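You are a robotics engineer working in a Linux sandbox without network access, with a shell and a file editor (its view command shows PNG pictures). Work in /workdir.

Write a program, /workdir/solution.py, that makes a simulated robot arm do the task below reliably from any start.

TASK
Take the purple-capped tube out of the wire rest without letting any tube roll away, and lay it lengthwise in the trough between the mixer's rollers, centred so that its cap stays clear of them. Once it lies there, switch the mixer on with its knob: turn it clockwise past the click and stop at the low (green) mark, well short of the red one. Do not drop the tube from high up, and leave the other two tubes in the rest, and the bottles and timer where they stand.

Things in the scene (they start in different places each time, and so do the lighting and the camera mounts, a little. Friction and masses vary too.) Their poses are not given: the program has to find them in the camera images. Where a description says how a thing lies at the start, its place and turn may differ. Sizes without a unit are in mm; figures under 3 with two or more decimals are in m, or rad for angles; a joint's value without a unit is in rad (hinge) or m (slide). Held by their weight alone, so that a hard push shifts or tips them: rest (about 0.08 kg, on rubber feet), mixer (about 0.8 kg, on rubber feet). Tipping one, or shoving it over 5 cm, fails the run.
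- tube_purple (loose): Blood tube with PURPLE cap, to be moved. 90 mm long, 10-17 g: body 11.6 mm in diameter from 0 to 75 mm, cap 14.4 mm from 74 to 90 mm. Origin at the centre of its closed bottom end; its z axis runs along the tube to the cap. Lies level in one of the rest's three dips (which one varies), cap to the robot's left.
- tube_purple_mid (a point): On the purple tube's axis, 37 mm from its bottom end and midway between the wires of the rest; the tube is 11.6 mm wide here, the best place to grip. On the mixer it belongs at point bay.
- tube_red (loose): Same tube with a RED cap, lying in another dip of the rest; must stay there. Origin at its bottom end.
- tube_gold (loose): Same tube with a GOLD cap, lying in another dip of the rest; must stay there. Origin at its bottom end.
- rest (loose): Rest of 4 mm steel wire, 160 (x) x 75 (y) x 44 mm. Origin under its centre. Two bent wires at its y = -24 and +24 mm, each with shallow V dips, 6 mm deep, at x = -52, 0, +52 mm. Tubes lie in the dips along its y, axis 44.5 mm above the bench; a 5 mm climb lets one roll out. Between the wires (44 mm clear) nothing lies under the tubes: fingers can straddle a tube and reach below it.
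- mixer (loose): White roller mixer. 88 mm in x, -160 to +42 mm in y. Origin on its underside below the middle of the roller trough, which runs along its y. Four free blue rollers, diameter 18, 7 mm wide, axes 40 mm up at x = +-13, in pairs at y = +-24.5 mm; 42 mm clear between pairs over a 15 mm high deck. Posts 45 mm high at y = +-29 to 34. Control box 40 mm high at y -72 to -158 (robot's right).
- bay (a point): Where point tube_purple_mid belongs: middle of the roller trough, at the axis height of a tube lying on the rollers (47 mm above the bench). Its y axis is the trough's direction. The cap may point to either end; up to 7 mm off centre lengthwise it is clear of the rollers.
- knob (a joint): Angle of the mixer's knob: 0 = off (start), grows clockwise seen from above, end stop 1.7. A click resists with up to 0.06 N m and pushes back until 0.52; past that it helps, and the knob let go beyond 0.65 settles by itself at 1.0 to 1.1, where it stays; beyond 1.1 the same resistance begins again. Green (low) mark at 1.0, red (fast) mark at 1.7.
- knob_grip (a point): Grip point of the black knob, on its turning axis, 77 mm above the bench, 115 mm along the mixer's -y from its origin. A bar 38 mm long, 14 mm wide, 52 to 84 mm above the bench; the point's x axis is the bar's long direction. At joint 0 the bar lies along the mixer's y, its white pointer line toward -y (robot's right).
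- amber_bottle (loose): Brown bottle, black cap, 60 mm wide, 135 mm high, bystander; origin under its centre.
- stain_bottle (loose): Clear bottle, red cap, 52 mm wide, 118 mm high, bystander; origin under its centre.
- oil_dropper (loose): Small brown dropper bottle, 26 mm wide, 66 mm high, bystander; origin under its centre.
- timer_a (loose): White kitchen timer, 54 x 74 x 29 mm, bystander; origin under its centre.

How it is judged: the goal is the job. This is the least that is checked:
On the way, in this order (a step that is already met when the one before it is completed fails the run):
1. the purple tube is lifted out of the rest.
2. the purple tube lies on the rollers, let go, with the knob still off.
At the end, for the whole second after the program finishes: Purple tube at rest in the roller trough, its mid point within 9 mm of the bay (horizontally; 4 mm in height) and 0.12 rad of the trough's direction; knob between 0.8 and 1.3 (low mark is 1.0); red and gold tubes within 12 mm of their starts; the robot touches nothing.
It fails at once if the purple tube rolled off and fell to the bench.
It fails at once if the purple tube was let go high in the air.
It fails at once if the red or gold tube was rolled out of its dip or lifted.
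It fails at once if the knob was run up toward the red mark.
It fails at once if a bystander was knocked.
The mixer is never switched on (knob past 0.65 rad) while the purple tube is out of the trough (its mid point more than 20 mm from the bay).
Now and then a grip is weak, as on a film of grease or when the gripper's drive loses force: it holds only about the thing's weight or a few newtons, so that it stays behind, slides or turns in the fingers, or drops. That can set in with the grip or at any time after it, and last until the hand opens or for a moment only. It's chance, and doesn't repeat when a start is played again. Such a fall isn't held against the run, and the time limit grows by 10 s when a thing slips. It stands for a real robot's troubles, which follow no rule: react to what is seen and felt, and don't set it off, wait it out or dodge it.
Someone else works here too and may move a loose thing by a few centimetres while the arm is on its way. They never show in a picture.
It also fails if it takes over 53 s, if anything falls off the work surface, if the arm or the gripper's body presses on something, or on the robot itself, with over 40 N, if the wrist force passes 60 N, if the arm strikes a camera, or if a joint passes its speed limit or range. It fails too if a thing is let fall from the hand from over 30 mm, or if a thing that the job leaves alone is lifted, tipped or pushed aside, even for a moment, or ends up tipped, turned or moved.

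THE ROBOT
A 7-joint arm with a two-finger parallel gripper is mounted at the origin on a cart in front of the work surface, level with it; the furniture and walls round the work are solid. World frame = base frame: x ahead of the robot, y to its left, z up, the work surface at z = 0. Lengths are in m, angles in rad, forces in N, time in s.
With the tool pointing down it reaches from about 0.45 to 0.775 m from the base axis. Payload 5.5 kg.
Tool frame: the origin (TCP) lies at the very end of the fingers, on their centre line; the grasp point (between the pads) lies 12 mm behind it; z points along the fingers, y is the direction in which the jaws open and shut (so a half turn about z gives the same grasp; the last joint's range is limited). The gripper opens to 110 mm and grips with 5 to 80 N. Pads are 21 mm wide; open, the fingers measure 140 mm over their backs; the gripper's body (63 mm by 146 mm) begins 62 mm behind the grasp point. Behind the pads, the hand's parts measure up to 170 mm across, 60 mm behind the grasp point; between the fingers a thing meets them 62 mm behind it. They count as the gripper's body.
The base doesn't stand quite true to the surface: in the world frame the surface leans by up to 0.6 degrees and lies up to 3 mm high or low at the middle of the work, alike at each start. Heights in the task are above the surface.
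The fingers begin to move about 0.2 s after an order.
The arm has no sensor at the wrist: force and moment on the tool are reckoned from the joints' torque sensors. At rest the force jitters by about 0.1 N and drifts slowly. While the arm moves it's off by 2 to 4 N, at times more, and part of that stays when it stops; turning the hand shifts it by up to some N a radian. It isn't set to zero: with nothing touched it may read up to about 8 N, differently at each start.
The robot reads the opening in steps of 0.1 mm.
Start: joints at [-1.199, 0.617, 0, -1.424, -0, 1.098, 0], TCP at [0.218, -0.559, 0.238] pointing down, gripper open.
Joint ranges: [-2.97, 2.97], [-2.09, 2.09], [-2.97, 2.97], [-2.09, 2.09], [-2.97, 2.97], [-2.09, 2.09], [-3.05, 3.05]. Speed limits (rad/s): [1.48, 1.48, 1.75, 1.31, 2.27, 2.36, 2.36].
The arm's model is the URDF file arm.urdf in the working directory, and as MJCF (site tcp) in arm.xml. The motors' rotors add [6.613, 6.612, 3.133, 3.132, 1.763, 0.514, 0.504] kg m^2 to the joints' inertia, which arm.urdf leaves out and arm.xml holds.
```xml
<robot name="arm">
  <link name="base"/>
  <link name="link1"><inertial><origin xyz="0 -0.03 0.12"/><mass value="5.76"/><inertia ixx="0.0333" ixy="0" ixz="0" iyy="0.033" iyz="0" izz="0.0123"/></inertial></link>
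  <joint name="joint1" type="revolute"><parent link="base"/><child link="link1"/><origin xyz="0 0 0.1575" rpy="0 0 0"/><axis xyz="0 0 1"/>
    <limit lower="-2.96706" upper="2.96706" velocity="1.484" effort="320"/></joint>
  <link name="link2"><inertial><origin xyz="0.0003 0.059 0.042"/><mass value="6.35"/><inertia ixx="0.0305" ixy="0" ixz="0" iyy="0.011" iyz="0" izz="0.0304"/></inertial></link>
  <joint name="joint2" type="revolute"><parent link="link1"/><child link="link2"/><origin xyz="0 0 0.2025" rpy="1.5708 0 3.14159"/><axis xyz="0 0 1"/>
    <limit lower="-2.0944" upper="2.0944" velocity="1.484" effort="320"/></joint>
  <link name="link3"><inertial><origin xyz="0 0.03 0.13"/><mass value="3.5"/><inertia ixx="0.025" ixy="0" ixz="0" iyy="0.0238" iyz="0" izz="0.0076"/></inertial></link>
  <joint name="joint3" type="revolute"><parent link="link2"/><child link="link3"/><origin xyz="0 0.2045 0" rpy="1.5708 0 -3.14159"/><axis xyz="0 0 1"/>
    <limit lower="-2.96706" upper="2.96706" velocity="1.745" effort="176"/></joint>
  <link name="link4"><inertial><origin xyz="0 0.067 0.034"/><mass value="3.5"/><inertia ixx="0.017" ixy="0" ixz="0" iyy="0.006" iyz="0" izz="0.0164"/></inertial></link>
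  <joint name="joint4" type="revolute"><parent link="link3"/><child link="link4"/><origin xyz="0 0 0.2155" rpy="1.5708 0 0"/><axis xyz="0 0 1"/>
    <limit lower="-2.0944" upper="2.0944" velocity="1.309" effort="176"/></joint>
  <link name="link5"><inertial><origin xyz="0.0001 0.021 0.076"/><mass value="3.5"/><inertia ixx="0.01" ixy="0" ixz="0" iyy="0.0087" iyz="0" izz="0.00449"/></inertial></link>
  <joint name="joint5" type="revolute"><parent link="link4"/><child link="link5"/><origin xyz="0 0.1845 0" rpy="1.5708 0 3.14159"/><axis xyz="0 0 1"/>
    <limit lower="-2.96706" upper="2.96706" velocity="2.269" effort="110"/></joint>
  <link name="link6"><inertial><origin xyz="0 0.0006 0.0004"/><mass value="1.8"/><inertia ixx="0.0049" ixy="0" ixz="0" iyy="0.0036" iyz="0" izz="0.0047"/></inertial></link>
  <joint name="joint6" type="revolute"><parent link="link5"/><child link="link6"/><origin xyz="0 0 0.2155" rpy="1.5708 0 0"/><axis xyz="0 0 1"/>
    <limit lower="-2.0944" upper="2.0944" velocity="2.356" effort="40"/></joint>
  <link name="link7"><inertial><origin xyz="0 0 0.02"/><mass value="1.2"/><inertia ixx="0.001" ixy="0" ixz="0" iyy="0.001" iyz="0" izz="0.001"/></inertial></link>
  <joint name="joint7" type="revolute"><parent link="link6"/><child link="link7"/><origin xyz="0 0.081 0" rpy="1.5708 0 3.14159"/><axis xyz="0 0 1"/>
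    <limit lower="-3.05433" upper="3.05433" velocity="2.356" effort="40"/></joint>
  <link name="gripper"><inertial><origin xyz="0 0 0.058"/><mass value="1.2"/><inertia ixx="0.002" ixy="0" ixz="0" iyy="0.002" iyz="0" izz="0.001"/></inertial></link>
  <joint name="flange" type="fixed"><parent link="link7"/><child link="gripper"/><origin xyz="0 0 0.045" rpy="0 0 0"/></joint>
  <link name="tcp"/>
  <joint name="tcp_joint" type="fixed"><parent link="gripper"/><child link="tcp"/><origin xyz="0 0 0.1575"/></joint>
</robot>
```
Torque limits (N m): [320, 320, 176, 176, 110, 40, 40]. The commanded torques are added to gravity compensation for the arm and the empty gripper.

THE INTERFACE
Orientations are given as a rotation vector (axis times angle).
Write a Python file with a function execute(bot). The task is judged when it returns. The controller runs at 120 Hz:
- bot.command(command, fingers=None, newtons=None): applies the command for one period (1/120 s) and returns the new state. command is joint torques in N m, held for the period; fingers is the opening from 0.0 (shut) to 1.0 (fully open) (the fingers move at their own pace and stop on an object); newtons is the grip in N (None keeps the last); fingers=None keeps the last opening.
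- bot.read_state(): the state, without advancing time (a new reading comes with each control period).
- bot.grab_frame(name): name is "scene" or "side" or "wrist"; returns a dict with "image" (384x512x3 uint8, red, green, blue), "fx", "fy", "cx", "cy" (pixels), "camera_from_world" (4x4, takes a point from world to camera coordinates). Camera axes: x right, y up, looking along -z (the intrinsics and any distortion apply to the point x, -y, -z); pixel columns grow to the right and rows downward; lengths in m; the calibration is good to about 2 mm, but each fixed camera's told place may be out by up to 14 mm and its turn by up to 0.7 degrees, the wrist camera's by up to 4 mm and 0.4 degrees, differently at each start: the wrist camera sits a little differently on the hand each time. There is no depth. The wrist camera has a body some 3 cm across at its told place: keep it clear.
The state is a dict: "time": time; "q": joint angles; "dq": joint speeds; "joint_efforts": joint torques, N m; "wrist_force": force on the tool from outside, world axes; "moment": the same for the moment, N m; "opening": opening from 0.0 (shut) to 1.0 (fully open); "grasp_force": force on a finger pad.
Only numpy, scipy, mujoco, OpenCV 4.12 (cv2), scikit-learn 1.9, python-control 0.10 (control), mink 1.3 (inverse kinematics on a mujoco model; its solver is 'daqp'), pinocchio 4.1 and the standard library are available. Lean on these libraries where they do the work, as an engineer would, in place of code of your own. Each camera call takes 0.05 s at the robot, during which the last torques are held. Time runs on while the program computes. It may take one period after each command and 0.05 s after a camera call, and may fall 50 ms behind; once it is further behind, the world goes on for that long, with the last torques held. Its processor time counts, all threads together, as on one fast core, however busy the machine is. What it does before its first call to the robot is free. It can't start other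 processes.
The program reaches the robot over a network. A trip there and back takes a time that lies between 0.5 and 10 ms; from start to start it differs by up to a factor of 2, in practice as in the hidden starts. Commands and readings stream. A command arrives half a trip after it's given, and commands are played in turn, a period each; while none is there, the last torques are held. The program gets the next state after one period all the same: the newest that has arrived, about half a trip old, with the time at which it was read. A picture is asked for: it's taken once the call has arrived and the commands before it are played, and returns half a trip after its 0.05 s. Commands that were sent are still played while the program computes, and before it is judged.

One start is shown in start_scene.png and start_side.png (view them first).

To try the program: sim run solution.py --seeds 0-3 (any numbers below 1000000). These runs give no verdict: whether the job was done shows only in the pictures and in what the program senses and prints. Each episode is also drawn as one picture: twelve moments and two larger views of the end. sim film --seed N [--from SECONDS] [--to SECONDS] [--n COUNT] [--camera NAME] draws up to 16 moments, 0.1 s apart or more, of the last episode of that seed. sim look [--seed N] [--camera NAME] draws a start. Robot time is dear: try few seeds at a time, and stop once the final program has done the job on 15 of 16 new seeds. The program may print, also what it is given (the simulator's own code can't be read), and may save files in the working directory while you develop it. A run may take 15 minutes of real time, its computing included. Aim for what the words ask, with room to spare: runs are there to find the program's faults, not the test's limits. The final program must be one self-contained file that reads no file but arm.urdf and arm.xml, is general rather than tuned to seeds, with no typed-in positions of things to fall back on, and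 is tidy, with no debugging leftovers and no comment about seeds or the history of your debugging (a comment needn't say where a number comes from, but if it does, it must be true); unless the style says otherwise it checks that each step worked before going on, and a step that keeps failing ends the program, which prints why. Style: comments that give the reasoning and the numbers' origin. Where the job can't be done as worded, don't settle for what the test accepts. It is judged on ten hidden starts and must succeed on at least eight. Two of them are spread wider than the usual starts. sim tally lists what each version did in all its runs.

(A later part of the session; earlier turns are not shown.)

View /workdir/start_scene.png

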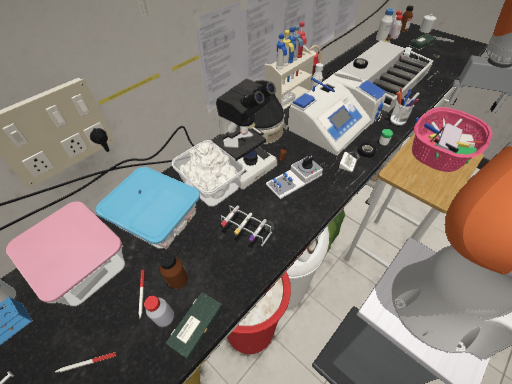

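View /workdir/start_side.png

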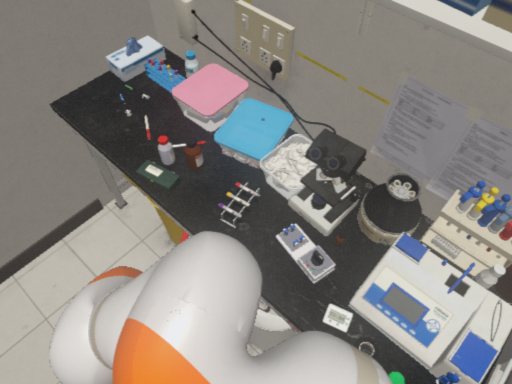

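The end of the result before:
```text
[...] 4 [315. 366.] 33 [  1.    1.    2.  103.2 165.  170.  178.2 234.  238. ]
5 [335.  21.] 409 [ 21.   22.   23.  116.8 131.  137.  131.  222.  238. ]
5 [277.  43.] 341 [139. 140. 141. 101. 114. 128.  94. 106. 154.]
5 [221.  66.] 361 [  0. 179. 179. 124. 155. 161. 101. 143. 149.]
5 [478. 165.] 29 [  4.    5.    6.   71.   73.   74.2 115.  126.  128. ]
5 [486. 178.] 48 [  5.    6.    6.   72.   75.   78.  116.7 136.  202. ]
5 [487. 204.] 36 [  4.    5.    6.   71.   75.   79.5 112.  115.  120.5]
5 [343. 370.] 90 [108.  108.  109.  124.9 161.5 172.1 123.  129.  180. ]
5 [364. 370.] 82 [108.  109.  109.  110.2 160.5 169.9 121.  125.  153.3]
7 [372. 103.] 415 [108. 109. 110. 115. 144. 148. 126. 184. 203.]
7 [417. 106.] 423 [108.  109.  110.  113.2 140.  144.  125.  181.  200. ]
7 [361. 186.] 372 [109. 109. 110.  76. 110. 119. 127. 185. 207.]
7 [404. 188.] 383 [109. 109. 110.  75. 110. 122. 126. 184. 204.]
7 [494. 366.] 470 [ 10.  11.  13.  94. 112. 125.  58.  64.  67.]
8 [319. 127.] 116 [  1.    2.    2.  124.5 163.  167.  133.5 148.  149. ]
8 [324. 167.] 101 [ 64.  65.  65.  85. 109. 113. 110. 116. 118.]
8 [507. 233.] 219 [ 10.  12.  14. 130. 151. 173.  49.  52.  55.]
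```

```bash
cd /workdir; cat > fit1.py <<'E'
import pickle,glob,cv2,numpy as np
from scipy.optimize import least_squares
from scipy.spatial.transform import Rotation as Rot
np.set_printoptions(precision=3,suppress=True,linewidth=160)
D=[pickle.load(open(fn,'rb'))[0] for fn in sorted(glob.glob('data/p1*'))]
def cents(im,h0):
    h=cv2.cvtColor(im,cv2.COLOR_RGB2HSV).astype(int)
    m=((abs((h[...,0]-h0+90)%180-90)<8)&(h[...,1]>65)&(h[...,2]>45)).astype(np.uint8)
    o=[]
    for c in cv2.findContours(m,0,1)[0]:
        M=cv2.moments(cv2.convexHull(c))
        if M['m00']>15:o.append((M['m10']/M['m00'],M['m01']/M['m00']))
    return np.array(o)
F=D[1];k=[-3.185,-1.661,0.531,0.18,0.151,0.195]
def pr(f,P):
    c=Rot.from_rotvec(np.radians(k[3:])).apply(P@f['camera_from_world'][:3,:3].T+f['camera_from_world'][:3,3])+np.array(k[:3])/1000
    return np.c_[f['cx']+f['fx']*c[:,0]/-c[:,2],f['cy']-f['fy']*c[:,1]/-c[:,2]]
def res(x):
    r=[]
    P=np.array([[13,24.5,40],[-13,24.5,40],[13,-24.5,40],[-13,-24.5,40],[x[4],x[5],x[8]],[x[6],x[7],x[8]]])/1000
    W=Rot.from_euler('z',x[3]).apply(P)+x[:3]
    for i,ids in {2:[2,3,4,5],3:range(6),4:range(5),7:range(4),8:[4,5]}.items():
        uv=pr(F[i],W)
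        for j in ids:
            c=cents(F[i]['image'],[109,109,109,109,0,66][j]);r+=list(c[np.argmin(np.linalg.norm(c-uv[j],axis=1))]-uv[j])
    return np.array(r)
s=least_squares(res,[0.612,0.02,0,-0.15,-38,-110,-32,-135.5,40.5],x_scale=[1e-3]*3+[.01]+[1]*5);print(s.x,s.fun.round(1))
for p in (s.x[4:6],s.x[6:8]): d=p+[0,115];print(np.hypot(*d),np.arctan2(-d[0],-d[1]))
E
python fit1.py
```

```text
[   0.598    0.028    0.001   -0.056  -35.861 -109.965  -30.553 -133.809   41.387] [-0.3  0.2 -0.   0.5  0.1  0.6 -0.   0.3 -0.1  0.2  0.3  0.4  0.2  0.4  0.1  0.4  0.2  0.   0.4  0.2  0.3  0.4  0.4  0.6  0.3  0.3  0.2  0.2  0.3 -0.  -0.4
 -0.5 -0.2 -0.8 -0.1 -0.4 -0.1 -0.6 -0.4 -0.4 -0.2 -0.4]
36.21281526752583 1.710282601206056
35.878234567802885 1.0189639770028254
```

```bash
cd /workdir; cat > solution.py <<'E'
"""Move the purple-capped tube from the wire rest onto the roller mixer, then switch the mixer to low.

All measuring is done with the wrist camera, whose mount is first calibrated on the finger pads.
Things may be moved meanwhile and a grip may slip, so each thing is seen again just before the
fingers reach it, and each step is checked and, if need be, done again from a fresh look.

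Units are m, rad, N and s.  Sizes are those of the task description unless marked as measured.
"""
from dataclasses import dataclass, replace
from itertools import permutations

import cv2
import mink
import mujoco
import numpy as np
from scipy.interpolate import CubicSpline
from scipy.ndimage import map_coordinates
from scipy.optimize import least_squares
from scipy.spatial.transform import Rotation

cv2.setNumThreads(1)                 # the processor time of all threads counts

# ---------------------------------------------------------------- robot
DT = 1 / 120
SPEED_LIMITS = np.array([1.48, 1.48, 1.75, 1.31, 2.27, 2.36, 2.36])
FULL_OPENING = 0.110
GRASP_DEPTH = 0.012                  # the grasp point lies this far behind the fingertips
PAD_HALF_WIDTH = 0.0105
PAD_THICKNESS = 0.0029               # measured in wrist pictures
PAD_LENGTH = 0.0264                  # measured in wrist pictures
FINGER_THICKNESS = 0.015             # (140 mm over the backs - 110 mm opening) / 2

# ---------------------------------------------------------------- tube
TUBE_RADIUS = 0.0058
CAP_RADIUS = 0.0072
CAP_TO_MID = 0.045                   # the cap's centre is at 82 mm, the mid point at 37 mm
CAP_TO_BOTTOM = 0.082
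REST_HEIGHT = 0.0445

# ---------------------------------------------------------------- mixer, in its own frame
BAY = np.array([0.0, 0.0, 0.047])
KNOB_GRIP = np.array([0.0, -0.115, 0.077])
KNOB_TOP = np.array([0.0, -0.115, 0.084])
KNOB_WIDTH = 0.014
LOW_MARK, FAST_MARK = 1.0, 1.7


def dial_mark(angle):
    """Centre of a dot of the dial; its radius (36 mm) and height (41 mm) were measured in pictures."""
    return [-0.036 * np.sin(angle), KNOB_TOP[1] - 0.036 * np.cos(angle), 0.041]


# Landmarks of the mixer as (colour, centre, radius): four rollers and two dots.
LANDMARKS = [("blue", [x, y, 0.040], 0.009) for y in (0.0245, -0.0245) for x in (-0.013, 0.013)]
LANDMARKS += [("green", dial_mark(LOW_MARK), 0.003), ("red", dial_mark(FAST_MARK), 0.003)]
LANDMARK_POINTS = np.array([centre for _, centre, _ in LANDMARKS])
HUES = {"purple": 139, "blue": 109, "green": 66, "red": 0}   # measured, on OpenCV's 0-180 scale

# ---------------------------------------------------------------- choices
TUBE_OPENING = 0.030       # 9 mm to spare each side; the fingers' backs stay 16 mm off the next tube
KNOB_OPENING = 0.036
LOOK_OPENING = 0.070       # keeps the fingers out of the view of the mixer
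TUBE_GRIP = 20.0           # over 100 times the tube's weight
KNOB_GRIP_FORCE = 20.0     # across a 21 mm pad this bears 0.4 N m; the click needs 0.06
CLEAR_HEIGHT = 0.150       # fingertips above the tallest bottle (135 mm)
HOVER_HEIGHT = 0.120       # fingertips 36 mm above the knob
CARRY_HEIGHT = 0.090       # low, to keep a fall short, yet the tube passes over the knob
# The microscope's eyepieces overhang the bench from x = 0.67 at a height of 0.35 (measured), where the
# wrist passes.  So the hand leans toward the robot over the trough and stays back while it is high.
PLACE_LEAN = 0.14
HIGH_REACH = 0.56
# Fingertip places for the search: each view takes in about 0.25 m of the bench's length.
SEARCH_PLACES = [np.array([0.52, y, 0.29]) for y in (0.06, 0.29, 0.44, -0.12)]
TIME_LIMIT, SLIP_ALLOWANCE = 53.0, 10.0


class StepFailed(Exception):
    """A step did not work; the message says why."""


def unit(v):
    return v / np.linalg.norm(v)


def level(heading):
    """Horizontal unit vector(s) with the given heading."""
    return np.stack([np.cos(heading), np.sin(heading), np.zeros_like(heading)], axis=-1)


def up(height):
    return np.array([0.0, 0.0, height])


def at_height(point, height):
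    return np.array([point[0], point[1], height])


def wrap(angle):
    return (angle + np.pi) % (2 * np.pi) - np.pi


# ================================================================ motion
@dataclass(frozen=True)
class Hand:
    """Pose of the hand.  With pitch = lean = 0 the fingers point straight down."""
    tip: np.ndarray
    heading: float           # direction from the fingers to the camera; the jaws open across it
    pitch: float = 0.0       # about the jaws' axis, positive raises the camera's side
    lean: float = 0.0        # about the heading, positive moves the wrist to the heading's left

    @property
    def rotation(self):
        turn = Rotation.from_euler("ZYX", [self.heading, -self.pitch, -self.lean])
        return turn.as_matrix() @ np.diag([-1.0, 1.0, -1.0])

    def shifted(self, offset):
        return replace(self, tip=self.tip + offset)

    def holding(self, point):
        """The same turn, placed so that `point` (tool frame) is where the fingertips were."""
        return self.shifted(-self.rotation @ point)


class Arm:
    """Straight-line moves of the hand, tracked by computed torque."""
    BANDWIDTH = 22.0         # rad/s; leaves phase margin for a 10 ms trip plus a control period

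    def __init__(self, bot):
        self.bot = bot
        self.model = mujoco.MjModel.from_xml_path("arm.xml")
        self.model.opt.gravity[:] = 0                  # the robot compensates gravity itself
        self.model.jnt_range[:] *= 0.97                # plan clear of the joints' stops
        self.data = mujoco.MjData(self.model)
        self.configuration = mink.Configuration(self.model)
        self.reach = mink.FrameTask("tcp", "site", position_cost=1.0, orientation_cost=0.3)
        self.elbow = mink.PostureTask(self.model, cost=[0, 0, 0.01, 0, 0, 0, 0])   # elbow stays up
        self.elbow.set_target(np.zeros(7))
        self.limits = [mink.ConfigurationLimit(self.model)]
        self.integral = np.zeros(7)
        self.opening_order, self.grip_order = FULL_OPENING, TUBE_GRIP
        self.state = bot.read_state()
        self.q = np.array(self.state["q"])
        tool = self.tool_frame()
        self.hand = Hand(tool[:3, 3], np.arctan2(-tool[1, 0], -tool[0, 0]))

    @property
    def opening(self):
        return self.state["opening"] * FULL_OPENING

    def tool_frame(self):
        """Measured world-from-tool transform."""
        self.configuration.update(np.asarray(self.state["q"]))
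        return self.configuration.get_transform_frame_to_world("tcp", "site").as_matrix()

    def _solve(self, hand, q):
        self.configuration.update(q)
        self.reach.set_target(mink.SE3.from_rotation_and_translation(mink.SO3.from_matrix(hand.rotation), hand.tip))
        for _ in range(3):
            step = mink.solve_ik(self.configuration, [self.reach, self.elbow], 1.0, "daqp",
                                 damping=1e-6, limits=self.limits)
            self.configuration.integrate_inplace(step, 1.0)
        if np.linalg.norm(self.reach.compute_error(self.configuration)[:3]) > 0.002:
            raise StepFailed(f"{hand.tip.round(3)} is out of reach")
        return self.configuration.q.copy()

    def _send(self, acceleration, dq):
        self.data.qpos[:], self.data.qvel[:] = self.state["q"], dq
        self.data.qacc[:] = acceleration + self.integral
        mujoco.mj_inverse(self.model, self.data)
        self.state = self.bot.command(self.data.qfrc_inverse.copy(), self.opening_order / FULL_OPENING, self.grip_order)

    def _track(self, q, dq=0.0, ddq=0.0):
        w, error = self.BANDWIDTH, q - self.state["q"]
        self.integral += 5 * w * w * error * DT        # takes up joint friction within 0.2 s
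        self._send(ddq + w * w * error + 1.7 * w * (dq - self.state["dq"]), dq)

    def hold(self, seconds):
        for _ in range(round(seconds / DT)):
            self._track(self.q)

    def settle(self):
        """Come to rest, ending on a torque without feedback noise: it is held while nothing is sent."""
        self.hold(0.12)
        self._send(0.0, 0.0)

    def _plan(self, goal):
        """The line to `goal` as functions of its progress (0-1): hand poses and a spline of joint angles."""
        # The last joint turns almost half a turn each way from the arm's own direction.
        bearing = np.arctan2(goal.tip[1], goal.tip[0])
        start = np.r_[self.hand.tip, self.hand.heading, self.hand.pitch, self.hand.lean]
        change = np.r_[goal.tip, bearing + wrap(goal.heading - bearing), goal.pitch, goal.lean] - start

        def hand_at(s):
            pose = start + s * change
            return Hand(pose[:3], *pose[3:])

        length, turn = np.linalg.norm(change[:3]), np.abs(change[3:]).max()
        knots = np.linspace(0, 1, 4 + int(length / 0.05 + turn / 0.4))
        joints = [self.q]
        for s in knots[1:]:
            joints.append(self._solve(hand_at(s), joints[-1]))
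        return hand_at, CubicSpline(knots, joints), length

    def _follow(self, hand_at, path, progress, stop):
        """Play a plan, one value of `progress` a period.  True if `stop()` cut it short."""
        q = path(progress)
        dq = np.gradient(q, DT, axis=0)
        ddq = np.gradient(dq, DT, axis=0)
        for i in range(len(q)):
            self._track(q[i], dq[i], ddq[i])
            stopped = stop(i)
            if stopped:
                break
        self.q, self.hand = q[i], hand_at(progress[i])
        return stopped

    def move(self, goal, at_least=0.3, bump=20.0):
        """Minimum-jerk move; it stops and fails if the wrist force changes by over `bump`."""
        hand_at, path, length = self._plan(goal)
        rates = np.abs(path(np.linspace(0, 1, 20), 1)).max(axis=0)
        # A minimum-jerk move peaks at 1.875 times its mean speed and 5.77 length / T^2 of acceleration.
        # Joints keep within 70 % of their limits, the hand within 1.5 m/s^2.
        duration = max(at_least, 1.875 * (rates / SPEED_LIMITS).max() / 0.7, np.sqrt(5.77 * length / 1.5))
        u = np.linspace(0, 1, int(duration / DT) + 2)
        before = np.array(self.state["wrist_force"])
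        if self._follow(hand_at, path, u**3 * (10 - 15 * u + 6 * u * u),
                        lambda _: np.linalg.norm(self.state["wrist_force"] - before) > bump):
            self.back_off()
            raise StepFailed("the hand bumped into something")

    def back_off(self):
        self.hold(0.1)
        self.move(self.hand.shifted(up(0.010)), bump=np.inf)

    def lower_until_touch(self, distance):
        """Creep down by at most `distance`.  True if something pushed back, and then pressure is taken off."""
        hand_at, path, _ = self._plan(self.hand.shifted(up(-distance)))
        speed, ramp = 0.030, 0.12
        t = np.arange(0, distance / speed + ramp, DT)
        travelled = np.cumsum(np.clip(np.minimum(t, t[-1] - t) / ramp, 0, 1))
        forces = []

        def touched(i):
            # The force reading shifts by some N as the joints start to move, so it is zeroed under way.
            forces.append(self.state["wrist_force"][2])
            return i > 30 and np.mean(forces[-2:]) - np.median(forces[20:30]) > 4.0

        if not self._follow(hand_at, path, travelled / travelled[-1], touched):
            return False
        self.move(self.hand.shifted(up(0.0012)), at_least=0.15)
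        return True

    def fingers(self, opening, grip=None):
        """Order an opening; the fingers go there while the arm does other things."""
        self.opening_order = opening
        self.grip_order = grip or self.grip_order

    def await_fingers(self):
        """Wait until the fingers are where they were sent or have stopped on something."""
        readings = []
        while abs(self.opening - self.opening_order) > 0.0007 and len(readings) < 2.0 / DT:
            self.hold(DT)
            readings.append(self.opening)
            if len(readings) > 0.4 / DT and np.ptp(readings[-12:]) < 0.00025:   # they start 0.2 s late
                break

    def grips(self, width):
        return abs(self.opening - width) < 0.0035


# ================================================================ seeing
class View:
    """A wrist picture with the camera's calibrated pose."""

    def __init__(self, frame, tool, opening, correction):
        self.image, self.tool, self.opening = frame["image"], tool, opening
        self.focal = np.array([frame["fx"], frame["fy"]])
        self.centre = np.array([frame["cx"], frame["cy"]])
        self.told = np.diag([1.0, -1.0, -1.0, 1.0]) @ np.asarray(frame["camera_from_world"])   # y down, z ahead
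        self.correct(correction)
        self.grey = cv2.cvtColor(self.image, cv2.COLOR_RGB2GRAY).astype(np.float32)
        self.hsv = cv2.cvtColor(self.image, cv2.COLOR_RGB2HSV).astype(np.int16)
        self.hidden = np.ones(self.grey.shape, np.uint8)   # the picture's rim and what the hand covers
        self.hidden[2:-14, 2:-2] = 0
        for side in (-1, 1):
            # A finger as a box that thickens toward the hand.
            self.hide([[x, side * (opening / 2 + y), z] for x in (-0.012, 0.012)
                       for y, z in ((0, 0.001), (FINGER_THICKNESS, 0.001), (0, -0.06), (0.022, -0.06))])

    def correct(self, correction):
        """Apply a correction of the mount: a shift along the camera's axes and a roll about its view."""
        mount = np.eye(4)
        mount[:3, :3] = Rotation.from_rotvec([0, 0, correction[3]]).as_matrix()
        mount[:3, 3] = correction[:3]
        self.pose = mount @ self.told
        self.origin = -self.pose[:3, :3].T @ self.pose[:3, 3]

    def from_tool(self, points):
        return np.asarray(points) @ self.tool[:3, :3].T + self.tool[:3, 3]

    def to_tool(self, points):
        return (points - self.tool[:3, 3]) @ self.tool[:3, :3]

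    def depth(self, points):
        return points @ self.pose[2, :3] + self.pose[2, 3]

    def project(self, points):
        p = points @ self.pose[:3, :3].T + self.pose[:3, 3]
        return self.centre + self.focal * p[..., :2] / p[..., 2:]

    def ray(self, pixel):
        """World direction through a pixel, scaled to unit depth."""
        return np.append((pixel - self.centre) / self.focal, 1.0) @ self.pose[:3, :3]

    def on_level(self, pixel, height):
        ray = self.ray(pixel)
        return self.origin + ray * (height - self.origin[2]) / ray[2]

    def brightness(self, points):
        pixels = self.project(points)
        return map_coordinates(self.grey, [pixels[..., 1], pixels[..., 0]], order=1, mode="nearest")

    def hide(self, tool_points):
        outline = cv2.convexHull(self.project(self.from_tool(tool_points)).round().astype(np.int32))
        cv2.fillConvexPoly(self.hidden, outline, 1)

    def shows(self, point, radius):
        """Whether a ball of this radius lies wholly in the free part of the picture."""
        ring = self.project(point + radius * level(np.arange(8) * np.pi / 4)).round().astype(int)
        u, v = np.clip(ring, 0, np.array(self.hidden.shape[::-1]) - 1).T
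        return not self.hidden[v, u].any()

    def blobs(self, colour):
        """Patches of a colour as (centre, area, outline), leaving out those that are partly hidden."""
        hue, saturation, value = np.moveaxis(self.hsv, -1, 0)
        # Measured: the hues scatter by 2 and glare takes the saturation down to about 75.
        mask = (np.abs((hue - HUES[colour] + 90) % 180 - 90) < 9) & (saturation > 60) & (value > 35)
        mask = cv2.morphologyEx(mask.astype(np.uint8), cv2.MORPH_OPEN, np.ones((3, 3), np.uint8))
        found = []
        for outline in cv2.findContours(mask, cv2.RETR_EXTERNAL, cv2.CHAIN_APPROX_NONE)[0]:
            # The hull mends notches made by highlights and axles; a cylinder's is centred on the cylinder.
            m = cv2.moments(cv2.convexHull(outline))
            if m["m00"] > 10 and not self.hidden[outline[:, 0, 1], outline[:, 0, 0]].any():
                found.append((np.array([m["m10"], m["m01"]]) / m["m00"], m["m00"], outline[:, 0]))
        return found

    def true_area(self, area, point):
        return area * self.depth(point) ** 2 / self.focal.prod()


def calibrate_mount(view):
    """Correction of the camera's told mount, from where the open fingers' pads appear.

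    The camera may sit 4 mm off, enough to shove a tube out of its dip.  Two edges of each black pad
    border on its grey finger, so they show against any background.
    """
    s = np.linspace(0.15, 0.85, 12)[:, None]
    edges = []                                             # (points, pixel normal toward the pad)
    for side in (-1, 1):
        y = side * (view.opening / 2 + PAD_THICKNESS)
        corner = np.array([-PAD_HALF_WIDTH, y, -PAD_LENGTH])
        for end in ([-PAD_HALF_WIDTH, y, 0.0], [PAD_HALF_WIDTH, y, -PAD_LENGTH]):
            points = view.from_tool(corner + s * (end - corner))
            du, dv = unit(view.project(points[-1]) - view.project(points[0]))
            edges.append((points, np.array([dv, -du]) * side * np.sign(dv)))

    # Each sample looks along its normal for the steepest fall in brightness, by ratio, as the pad is black.
    log_grey = np.log(view.grey + 10)
    steps = np.arange(-24, 24.1, 0.5)                      # 4 mm and 0.4 degrees make about 18 pixels
    targets = []
    for points, normal in edges:
        pixels = view.project(points)[:, None] + steps[:, None] * normal
        coordinates = [pixels[..., 1], pixels[..., 0]]
        ratio, grey = (np.median(map_coordinates(image, coordinates, order=1), axis=0) for image in (log_grey, view.grey))
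        k = 4 + np.argmax(ratio[:-8] - ratio[8:])
        # Its exact place is where the brightness is half way down.
        share = np.clip((grey[k - 4:k + 5] - grey[k + 4]) / (grey[k - 4] - grey[k + 4] + 1e-6), 0, 1)
        offset = steps[k - 4] + 0.5 * (share.sum() - 0.5)
        targets.append((view.project(points) @ normal).mean() + offset)

    def misfit(correction):
        view.correct(correction)
        errors = [(view.project(points) @ normal).mean() - target for (points, normal), target in zip(edges, targets)]
        return np.r_[np.array(errors) / 0.3, correction / [0.003, 0.003, 0.003, 0.004]]

    fit = least_squares(misfit, np.zeros(4), x_scale=0.001)
    if np.abs(fit.fun).max() > 3:
        raise StepFailed("the finger pads were not found in the wrist picture")
    return fit.x


@dataclass(frozen=True)
class Mixer:
    origin: np.ndarray
    yaw: float

    def point(self, local):
        return self.origin + Rotation.from_rotvec([0, 0, self.yaw]).apply(local)

    def local(self, point):
        return Rotation.from_rotvec([0, 0, -self.yaw]).apply(point - self.origin)

    @property
    def heading(self):
        """Along the trough, away from the knob."""
        return self.yaw + np.pi / 2


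def landmark_blobs(view, height):
    """Blobs of a landmark's colour and size, as (colour, pixel, place on the landmarks' level)."""
    found = []
    for colour, least, most in (("blue", 70e-6, 260e-6), ("green", 10e-6, 50e-6), ("red", 10e-6, 50e-6)):
        for pixel, area, _ in view.blobs(colour):          # from above a roller is 126 mm^2, a dot about 30
            place = view.on_level(pixel, height + 0.040)
            if least < view.true_area(area, place) < most:
                found.append((colour, pixel, place))
    return found


def match_landmarks(view, mixer, blobs, tolerance):
    """Pairs (landmark, pixel) that agree with a mixer pose, and how many others should show but do not."""
    pairs, missing = [], 0
    for i, place in enumerate(mixer.point(LANDMARK_POINTS)):
        colour, _, radius = LANDMARKS[i]
        near = [pixel for c, pixel, p in blobs if c == colour and np.linalg.norm((p - place)[:2]) < tolerance]
        if near:
            pairs.append((i, near[0]))
        elif colour == "blue" and view.shows(place, radius + 0.002):
            missing += 1
    return pairs, missing


def find_mixer(view, least, height=0.0):
    """The mixer's pose from at least `least` landmarks, or None.  `height` is the bench's, as far as known."""
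    blobs = landmark_blobs(view, height)
    best, best_score = None, least - 0.5
    # Any two blobs taken for two landmarks as far apart give a pose to test.
    for (colour_a, _, a), (colour_b, _, b) in permutations(blobs, 2):
        for i, j in zip(*np.triu_indices(len(LANDMARKS), 1)):
            seen, known = b - a, LANDMARK_POINTS[j] - LANDMARK_POINTS[i]
            yaw = wrap(np.arctan2(seen[1], seen[0]) - np.arctan2(known[1], known[0]))
            if (colour_a, colour_b) != (LANDMARKS[i][0], LANDMARKS[j][0]) or abs(yaw) > 1.0:
                continue                                   # the control box is to the robot's right
            if abs(np.linalg.norm(seen) / np.linalg.norm(known) - 1) > 0.1:
                continue
            guess = Mixer(at_height(a - Mixer(np.zeros(3), yaw).point(LANDMARK_POINTS[i]), height), yaw)
            pairs, missing = match_landmarks(view, guess, blobs, 0.006)
            if len(pairs) - missing > best_score:
                best, best_score = (guess, pairs), len(pairs) - missing
    if best is None:
        return None
    guess, pairs = best
    points, pixels = LANDMARK_POINTS[[i for i, _ in pairs]], np.array([pixel for _, pixel in pairs])

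    def misfit(x):                                         # the landmarks' spacing tells the height too
        return np.r_[(view.project(Mixer(x[:3], x[3]).point(points)) - pixels).ravel() / 0.5, (x[2] - height) / 0.003]

    x = least_squares(misfit, np.r_[guess.origin, guess.yaw], x_scale=[0.001, 0.001, 0.001, 0.01]).x
    return Mixer(x[:3], x[3])


def read_knob(view, mixer):
    """The knob's angle and a point of its pointer line, or None: the line is white, with black each side."""
    centre = mixer.point(KNOB_TOP)

    def ridge(angles, offsets):
        along = level(mixer.heading + np.pi - angles)[:, None, None]
        across = level(mixer.heading + 1.5 * np.pi - angles)[:, None, None]
        line = centre + along * np.linspace(0.008, 0.015, 8)[:, None] + across * offsets[:, None, None]
        sides = np.maximum(view.brightness(line + 0.003 * across), view.brightness(line - 0.003 * across))
        return (view.brightness(line) - sides).min(axis=-1), line

    contrast, lines = ridge(np.arange(-0.2, 1.9, 0.08), np.arange(-0.003, 0.0031, 0.0005))
    if contrast.max() < 20:
        return None
    # Fit the line to the bright patch found there.
    line = lines[np.unravel_index(contrast.argmax(), contrast.shape)]
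    along = unit(line[-1] - line[0])
    across = np.cross(up(1), along)
    strip = line.mean(axis=0) + along * np.linspace(-0.005, 0.005, 11)[:, None, None] \
        + across * np.linspace(-0.0025, 0.0025, 21)[:, None]
    weights = view.brightness(strip)
    weights = np.clip(weights - weights.mean(axis=1, keepdims=True), 1e-6, None)
    ridge_points = (strip * weights[..., None]).sum(axis=1) / weights.sum(axis=1)[:, None]
    direction, middle = np.polyfit(np.linspace(-1, 1, 11), ridge_points, 1)
    return wrap(mixer.heading + np.pi - np.arctan2(direction[1], direction[0])), middle


@dataclass(frozen=True)
class Tube:
    cap: np.ndarray          # centre of the cap
    axis: np.ndarray         # from the bottom toward the cap

    @property
    def mid(self):
        return self.cap - CAP_TO_MID * self.axis

    @property
    def heading(self):
        return np.arctan2(self.axis[1], self.axis[0])


def find_caps(view, height):
    """Centres of the purple blobs that have a cap's size (230 mm^2 from the side), put at `height`."""
    caps = [(view.on_level(pixel, height), area) for pixel, area, _ in view.blobs("purple")]
    return [cap for cap, area in caps if 110e-6 < view.true_area(area, cap) < 420e-6]


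def find_tube(view, height):
    """The purple tube as it would lie if it were level at `height`, or None.

    Its body is the direction from the cap in which two parallel edges run a tube's width apart.
    """
    def edge_scores(cap, headings):
        along, across = level(headings)[:, None, None], level(headings + np.pi / 2)[:, None, None]
        offsets = np.arange(-0.0080, 0.0081, 0.0005)
        grey = view.brightness(cap - along * np.linspace(0.012, 0.066, 19)[:, None] + across * offsets[:, None, None])
        # Clipped, so that one glaring edge cannot outvote a faint pair.
        edges = np.sqrt(np.minimum(np.abs(grey[:, 2:] - grey[:, :-2]), 100)).mean(axis=-1)
        right, left = edges[:, 6::-1], edges[:, -7:]       # 4.5 to 7.5 mm from the axis
        return np.sqrt(right * left).max(axis=1)

    for cap in find_caps(view, height):
        headings = np.arange(-np.pi, np.pi, 0.03)
        headings = headings[edge_scores(cap, headings).argmax()] + np.linspace(-0.04, 0.04, 21)
        scores = edge_scores(cap, headings)
        if scores.max() > 2.5:
            weights = np.clip(scores - 0.9 * scores.max(), 0, None)
            return Tube(cap, level(np.average(headings, weights=weights)))
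    return None


def triangulate_tube(views, tubes):
    """The tube in space from two sightings, or None if they disagree (it was moving, or was moved)."""
    rays = [unit(tube.cap - view.origin) for view, tube in zip(views, tubes)]
    ranges = np.linalg.lstsq(np.c_[rays[0], -rays[1]], views[1].origin - views[0].origin, rcond=None)[0]
    caps = [view.origin + r * ray for view, r, ray in zip(views, ranges, rays)]
    if np.linalg.norm(caps[0] - caps[1]) > 0.002 or not -0.005 < caps[1][2] < 0.095:
        return None
    # Each sighting puts the axis in a plane through that camera.
    axis = unit(np.cross(*[np.cross(ray, tube.axis) for ray, tube in zip(rays, tubes)]))
    axis *= np.sign(axis @ tubes[1].axis)
    return Tube(caps[1], axis if abs(axis[2]) > 0.1 else tubes[1].axis)   # a smaller slope is only noise


def find_held_tube(view, depth):
    """The tube in the tool frame, or None.  It was gripped `depth` behind the fingertips.

    The pads keep it in the jaws' mid plane, but it can slide and turn in that plane.
    """
    blobs = view.blobs("purple")
    if not blobs:
        return None
    pixel, _, outline = max(blobs, key=lambda blob: blob[1])
    widths = [np.ptp(outline[outline[:, 1] == row, 0]) + 1 for row in np.unique(outline[:, 1])]
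    distance = view.focal[0] * 2 * CAP_RADIUS / np.percentile(widths, 65)
    cap = view.to_tool(view.origin + distance * view.ray(pixel))
    if abs(cap[1]) > 0.005 or np.linalg.norm(cap) > CAP_TO_BOTTOM + 0.01:
        return None
    cap[1] = 0.0
    tube = Tube(cap, unit(cap + up(depth)))
    view.hide([end + [0, y, 0] for end in (cap + 0.010 * tube.axis, cap - CAP_TO_BOTTOM * tube.axis)
               for y in (-CAP_RADIUS - 0.001, CAP_RADIUS + 0.001)])
    return tube


# ================================================================ the job
class Job:
    def __init__(self, bot):
        self.bot = bot
        self.arm = Arm(bot)
        self.correction = None       # of the wrist camera's mount
        self.mixer = None            # last sightings
        self.tube = None
        self.grip_depth = GRASP_DEPTH

    def note(self, text):
        print(f"{self.arm.state['time']:5.1f} s  {text}")

    def look(self):
        self.arm.settle()
        frame = self.bot.grab_frame("wrist")
        return View(frame, self.arm.tool_frame(), self.arm.opening,
                    np.zeros(4) if self.correction is None else self.correction)

    def rise(self, height):
        if self.arm.hand.tip[2] < height - 0.005:
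            self.arm.move(replace(self.arm.hand, tip=at_height(self.arm.hand.tip, height)))

    def go_high(self, tip, heading):
        """Go to a place above the bottles, keeping back from the microscope."""
        self.rise(HOVER_HEIGHT)
        here = self.arm.hand
        if here.tip[0] > HIGH_REACH + 0.01 or here.tip[2] < CLEAR_HEIGHT - 0.005:
            back = np.array([min(here.tip[0], HIGH_REACH), here.tip[1], max(here.tip[2], CLEAR_HEIGHT)])
            self.arm.move(Hand(back, here.heading))
        self.arm.move(Hand(np.array([min(tip[0], HIGH_REACH), *tip[1:]]), heading))

    # ------------------------------------------------------------ finding things
    def search(self):
        """Sweep the bench from high up until both the tube and the mixer have been seen."""
        self.arm.fingers(FULL_OPENING)
        places = SEARCH_PLACES
        if self.correction is not None:                    # a lost thing is likely to be near the hand
            places = sorted(places, key=lambda place: abs(place[1] - self.arm.hand.tip[1] - 0.02))
        for place in places:
            self.go_high(place, np.pi / 2)
            self.arm.await_fingers()
            view = self.look()
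            if self.correction is None:
                self.correction = calibrate_mount(view)
                view.correct(self.correction)
            self.mixer = find_mixer(view, least=4) or self.mixer
            self.tube = self.tube or find_tube(view, REST_HEIGHT)
            if self.mixer and self.tube:
                return
        raise StepFailed(f"the {'purple tube' if self.mixer else 'mixer'} is nowhere to be seen")

    def measure_tube(self):
        """Measure the tube from two places side by side, so that it is found at whatever height it lies."""
        guess, self.tube = self.tube, None
        self.arm.fingers(LOOK_OPENING)
        # Standing 30 mm toward the tube's bottom puts all of it between the picture's top and the fingers.
        above = guess.mid - 0.030 * level(guess.heading)
        aside = level(guess.heading + np.pi / 2)
        aside *= -0.060 if aside[0] > 0 else 0.060         # the side that is nearer the robot
        views, tubes = [], []
        for place, height in ((above + aside, CLEAR_HEIGHT), (above, HOVER_HEIGHT)):
            if views:
                self.arm.move(Hand(at_height(place, height), guess.heading))
            else:
                self.go_high(at_height(place, height), guess.heading)
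            views.append(self.look())
            tubes.append(find_tube(views[-1], np.clip(guess.cap[2], 0.015, 0.050)))
            self.tube = tubes[-1] or self.tube
            if tubes[-1] is None:
                raise StepFailed("the tube is not where it was seen")
        tube = triangulate_tube(views, tubes)
        if tube is None:
            raise StepFailed("the tube moved while it was being measured")
        self.tube = tube

    def measure_mixer(self, view, least):
        mixer = find_mixer(view, least, self.mixer.origin[2])
        self.mixer = mixer or self.mixer
        return mixer is not None

    # ------------------------------------------------------------ the tube
    def pick(self):
        """Grip the tube with the camera over its cap, and lift it."""
        arm, tube = self.arm, self.tube
        point = tube.mid
        x, y, _ = self.mixer.local(point)
        if abs(x) < 0.015 and abs(y) < 0.040 and abs(np.cos(tube.heading - self.mixer.heading)) > 0.9:
            # On the mixer the 21 mm fingers must go down between the roller pairs, 42 mm apart.
            point = point + tube.axis * (np.clip(y, -0.006, 0.006) - y) / (tube.axis @ level(self.mixer.heading))
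        arm.fingers(TUBE_OPENING, TUBE_GRIP)
        arm.move(Hand(point + up(0.018), tube.heading))
        arm.await_fingers()
        if not any(np.linalg.norm(cap - tube.cap) < 0.002 for cap in find_caps(self.look(), tube.cap[2])):
            raise StepFailed("the tube moved before it was gripped")
        # Creep the rest of the way: if the tube lies on a surface, the fingertips meet that first.
        arm.lower_until_touch(0.018 + GRASP_DEPTH)
        self.grip_depth = point[2] - arm.hand.tip[2]
        if self.grip_depth < 0.001:
            raise StepFailed("the fingers were stopped short of the tube")
        arm.fingers(0.0)
        arm.await_fingers()
        if not arm.grips(2 * TUBE_RADIUS):
            raise StepFailed(f"the fingers shut to {arm.opening * 1000:.1f} mm, not on the tube")
        arm.move(replace(arm.hand, tip=at_height(point, CARRY_HEIGHT)), at_least=0.6)
        self.held_tube(self.look())

    def held_tube(self, view):
        tube = find_held_tube(view, self.grip_depth) if self.arm.grips(2 * TUBE_RADIUS) else None
        if tube is None:
            raise StepFailed("the tube slipped out of the fingers")
        return tube

    def laying_pose(self, held):
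        """The hand pose that lays the tube, as it sits in the fingers, level at the bay."""
        pitch = np.arctan2(held.axis[2], -held.axis[0])    # positive: the cap hangs down
        pitch = np.clip(pitch, -0.6, 0.6) if abs(pitch) > 0.08 else 0.0
        # The fingers have to stay between the roller pairs even if the tube has slid lengthwise.
        slide = np.clip(np.linalg.norm(held.cap + up(self.grip_depth)) - CAP_TO_MID, -0.006, 0.006)
        bay = self.mixer.point(BAY) - slide * level(self.mixer.heading)
        return Hand(bay, self.mixer.heading, pitch, PLACE_LEAN).holding(up(-self.grip_depth))

    def place(self):
        """Carry the tube to the mixer, lower it until it touches the rollers, and let go."""
        arm = self.arm
        # From 27 mm toward the knob both pairs of rollers show, at least on the side the hand leans to.
        for sideways in (0.0, 0.018, -0.030):
            tip = at_height(self.mixer.point([sideways, -0.027, 0]), CARRY_HEIGHT)
            arm.move(Hand(tip, self.mixer.heading, lean=PLACE_LEAN))
            view = self.look()
            held = self.held_tube(view)
            if not self.measure_mixer(view, least=2):
                continue
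            arm.move(self.laying_pose(held).shifted(up(0.022)))     # fingertips still above the rollers
            view = self.look()
            held = self.held_tube(view)
            pairs, missing = match_landmarks(view, self.mixer, landmark_blobs(view, self.mixer.origin[2]), 0.003)
            if len(pairs) > missing:
                break
            self.note("the rollers are not where they were seen: looking again")
        else:
            raise StepFailed("the mixer's rollers cannot be seen past the tube")
        arm.move(self.laying_pose(held).shifted(up(0.015)))
        touched = arm.lower_until_touch(0.023)
        self.note("tube laid on the rollers" if touched else "tube lowered, but no touch was felt")
        self.let_go()

    def let_go(self):
        self.arm.fingers(max(TUBE_OPENING, self.arm.opening))
        self.arm.await_fingers()
        self.arm.move(self.arm.hand.shifted(up(0.035)))

    def check_tube(self):
        """See that the tube lies in the trough, well inside the 7 mm that keep its cap off the rollers."""
        self.arm.fingers(LOOK_OPENING)
        self.arm.move(Hand(at_height(self.mixer.point([0, -0.030, 0]), HOVER_HEIGHT), self.mixer.heading))
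        self.arm.await_fingers()
        view = self.look()
        self.measure_mixer(view, least=3)
        self.tube = find_tube(view, self.mixer.point(BAY)[2])
        if self.tube is None:
            raise StepFailed("the tube is not on the mixer")
        x, y, _ = self.mixer.local(self.tube.mid)
        skew = np.sin(self.tube.heading - self.mixer.heading)
        report = f"tube {x * 1000:+.1f} mm across and {y * 1000:+.1f} mm along the trough, skew {skew:+.3f} rad"
        if abs(x) > 0.003 or abs(y) > 0.005 or abs(skew) > 0.08:
            raise StepFailed(report)
        self.note(report)

    def move_tube(self):
        if not self.arm.grips(2 * TUBE_RADIUS):
            if self.arm.hand.tip[2] < CARRY_HEIGHT - 0.005:
                self.let_go()
            if not (self.tube and self.mixer):
                self.search()
            self.measure_tube()
            self.pick()
            self.note("tube lifted")
        self.place()
        self.check_tube()

    # ------------------------------------------------------------ the knob
    def look_at_knob(self, angle):
        """From above the knob, with the hand turned to `angle`: its true angle and its grip point."""
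        self.arm.fingers(LOOK_OPENING)
        self.rise(HOVER_HEIGHT - 0.015)
        self.arm.move(Hand(at_height(self.mixer.point(KNOB_GRIP), HOVER_HEIGHT), self.mixer.heading - angle))
        self.arm.await_fingers()
        view = self.look()
        self.measure_mixer(view, least=3)
        reading = read_knob(view, self.mixer)
        if reading is None:
            raise StepFailed("the knob's pointer cannot be seen")
        angle, on_pointer = reading
        # The pointer runs along the middle of the bar, which is just what the jaws must centre on.
        grip, across = self.mixer.point(KNOB_GRIP), level(self.mixer.yaw - angle)
        return angle, grip + across * ((on_pointer - grip) @ across)

    def switch_on(self):
        arm = self.arm
        angle, grip = self.look_at_knob(0.0)
        if abs(angle - LOW_MARK) > 0.17:
            arm.fingers(KNOB_OPENING, KNOB_GRIP_FORCE)
            # 3 mm below the grip point the pads take more of the bar and the tips stay 10 mm off its base.
            hand = Hand(grip - up(GRASP_DEPTH + 0.003), self.mixer.heading - angle)
            arm.move(hand.shifted(up(0.032)))
            arm.await_fingers()
            arm.move(hand, at_least=0.6, bump=10.0)
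            arm.fingers(0.0)
            arm.await_fingers()
            if arm.grips(KNOB_WIDTH):
                # Aim into the 1.0-1.1 in which the knob stays by itself.
                arm.move(replace(hand, heading=self.mixer.heading - LOW_MARK - 0.03), at_least=1.4)
            arm.fingers(KNOB_OPENING)
            arm.await_fingers()
            angle, _ = self.look_at_knob(self.mixer.heading - arm.hand.heading)
        if abs(angle - LOW_MARK) > 0.17:
            raise StepFailed(f"the knob stands at {angle:.2f} rad")
        self.note(f"knob at {angle:.2f} rad")

    # ------------------------------------------------------------ all together
    def attempt(self, step, tries):
        for _ in range(tries):
            try:
                return step()
            except StepFailed as failure:
                self.note(f"{step.__name__}: {failure}")
        raise StepFailed(f"{step.__name__} failed {tries} times")

    def run(self):
        self.attempt(self.move_tube, 6)
        self.attempt(self.switch_on, 4)


def execute(bot):
    job = Job(bot)
    try:
        job.run()
        job.note("done")
    except StepFailed as failure:
        job.note(f"giving up: {failure}")
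    job.arm.settle()
E
cat > offl.py <<'E'
import pickle,glob,time,numpy as np
from solution import *
np.set_printoptions(precision=4,suppress=True,linewidth=160)
for fn in sorted(glob.glob('data/p1*')):
    F=pickle.load(open(fn,'rb'))[0];c=np.zeros(4)
    for k,f in enumerate(F):
        if f['name']!='wrist':continue
        T=np.eye(4);T[:3,3],T[:3,:3]=f['tool']
        t=time.process_time()
        if k<=5:
            try: c=calibrate_mount(View(f,T,f['open']*.11,np.zeros(4)));print('cal',c*1000)
            except StepFailed as e: print(e)
        t1=time.process_time();v=View(f,T,f['open']*.11,c);m=find_mixer(v,3);t2=time.process_time();tb=find_tube(v,.0445);t3=time.process_time()
        print(k,m,tb and (tb.cap,tb.heading),m and read_knob(v,m),np.array([t1-t,t2-t1,t3-t2]))
E
python offl.py
```

```text
cal [-0.178   2.3147  1.0733  1.746 ]
2 Mixer(origin=array([ 0.513 , -0.0105, -0.0003]), yaw=np.float64(0.10913373629065645)) None (np.float64(-0.0035614656205602557), array([ 0.5267, -0.1363,  0.0837])) [0.0085 0.0073 0.001 ]
cal [-0.1565  2.3724  1.1705  1.9096]
3 Mixer(origin=array([ 0.5129, -0.0111, -0.0019]), yaw=np.float64(0.11025838233150453)) None (np.float64(-0.00846802175606065), array([ 0.5268, -0.1369,  0.0821])) [0.007  0.0083 0.001 ]
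cal [-0.1597  2.3423  1.1666  1.9632]
4 Mixer(origin=array([ 0.5129, -0.0118, -0.0014]), yaw=np.float64(0.10910041051661742)) (array([0.5869, 0.1496, 0.0445]), np.float64(0.8209162510038855)) None [0.0047 0.0056 0.0166]
cal [-0.1208  2.3419  1.0921  2.209 ]
5 None (array([0.5864, 0.1494, 0.0445]), np.float64(0.8266526640388603)) None [0.0044 0.0029 0.014 ]
6 None None None [0.     0.0029 0.0011]
7 None None None [0.     0.0033 0.0011]
8 Mixer(origin=array([ 0.529 , -0.0196, -0.0005]), yaw=np.float64(0.11286994830583691)) None None [0.     0.0051 0.0013]
cal [-3.5979  1.4186 -0.1815 -3.2303]
2 None None None [0.0051 0.0034 0.0008]
cal [-3.6174  1.3578 -0.1918 -3.2896]
3 Mixer(origin=array([ 0.5981,  0.0286, -0.0011]), yaw=np.float64(-0.05820175291999412)) None (np.float64(-0.0013515825432470763), array([ 0.5909, -0.0977,  0.0829])) [0.0041 0.008  0.0009]
cal [-3.5648  1.4044 -0.2128 -3.3613]
4 Mixer(origin=array([ 0.5986,  0.0272, -0.0022]), yaw=np.float64(-0.0589008653615217)) None None [0.0039 0.0069 0.0009]
cal [-3.5974  1.3872 -0.1836 -3.4005]
5 None (array([0.509 , 0.3942, 0.0445]), np.float64(1.9116788399555995)) None [0.0042 0.0031 0.0151]
6 None None None [0.     0.0031 0.001 ]
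7 Mixer(origin=array([0.5978, 0.029 , 0.0007]), yaw=np.float64(-0.060003488000121744)) None None [0.     0.0064 0.001 ]
8 None None None [0.     0.0034 0.001 ]
```

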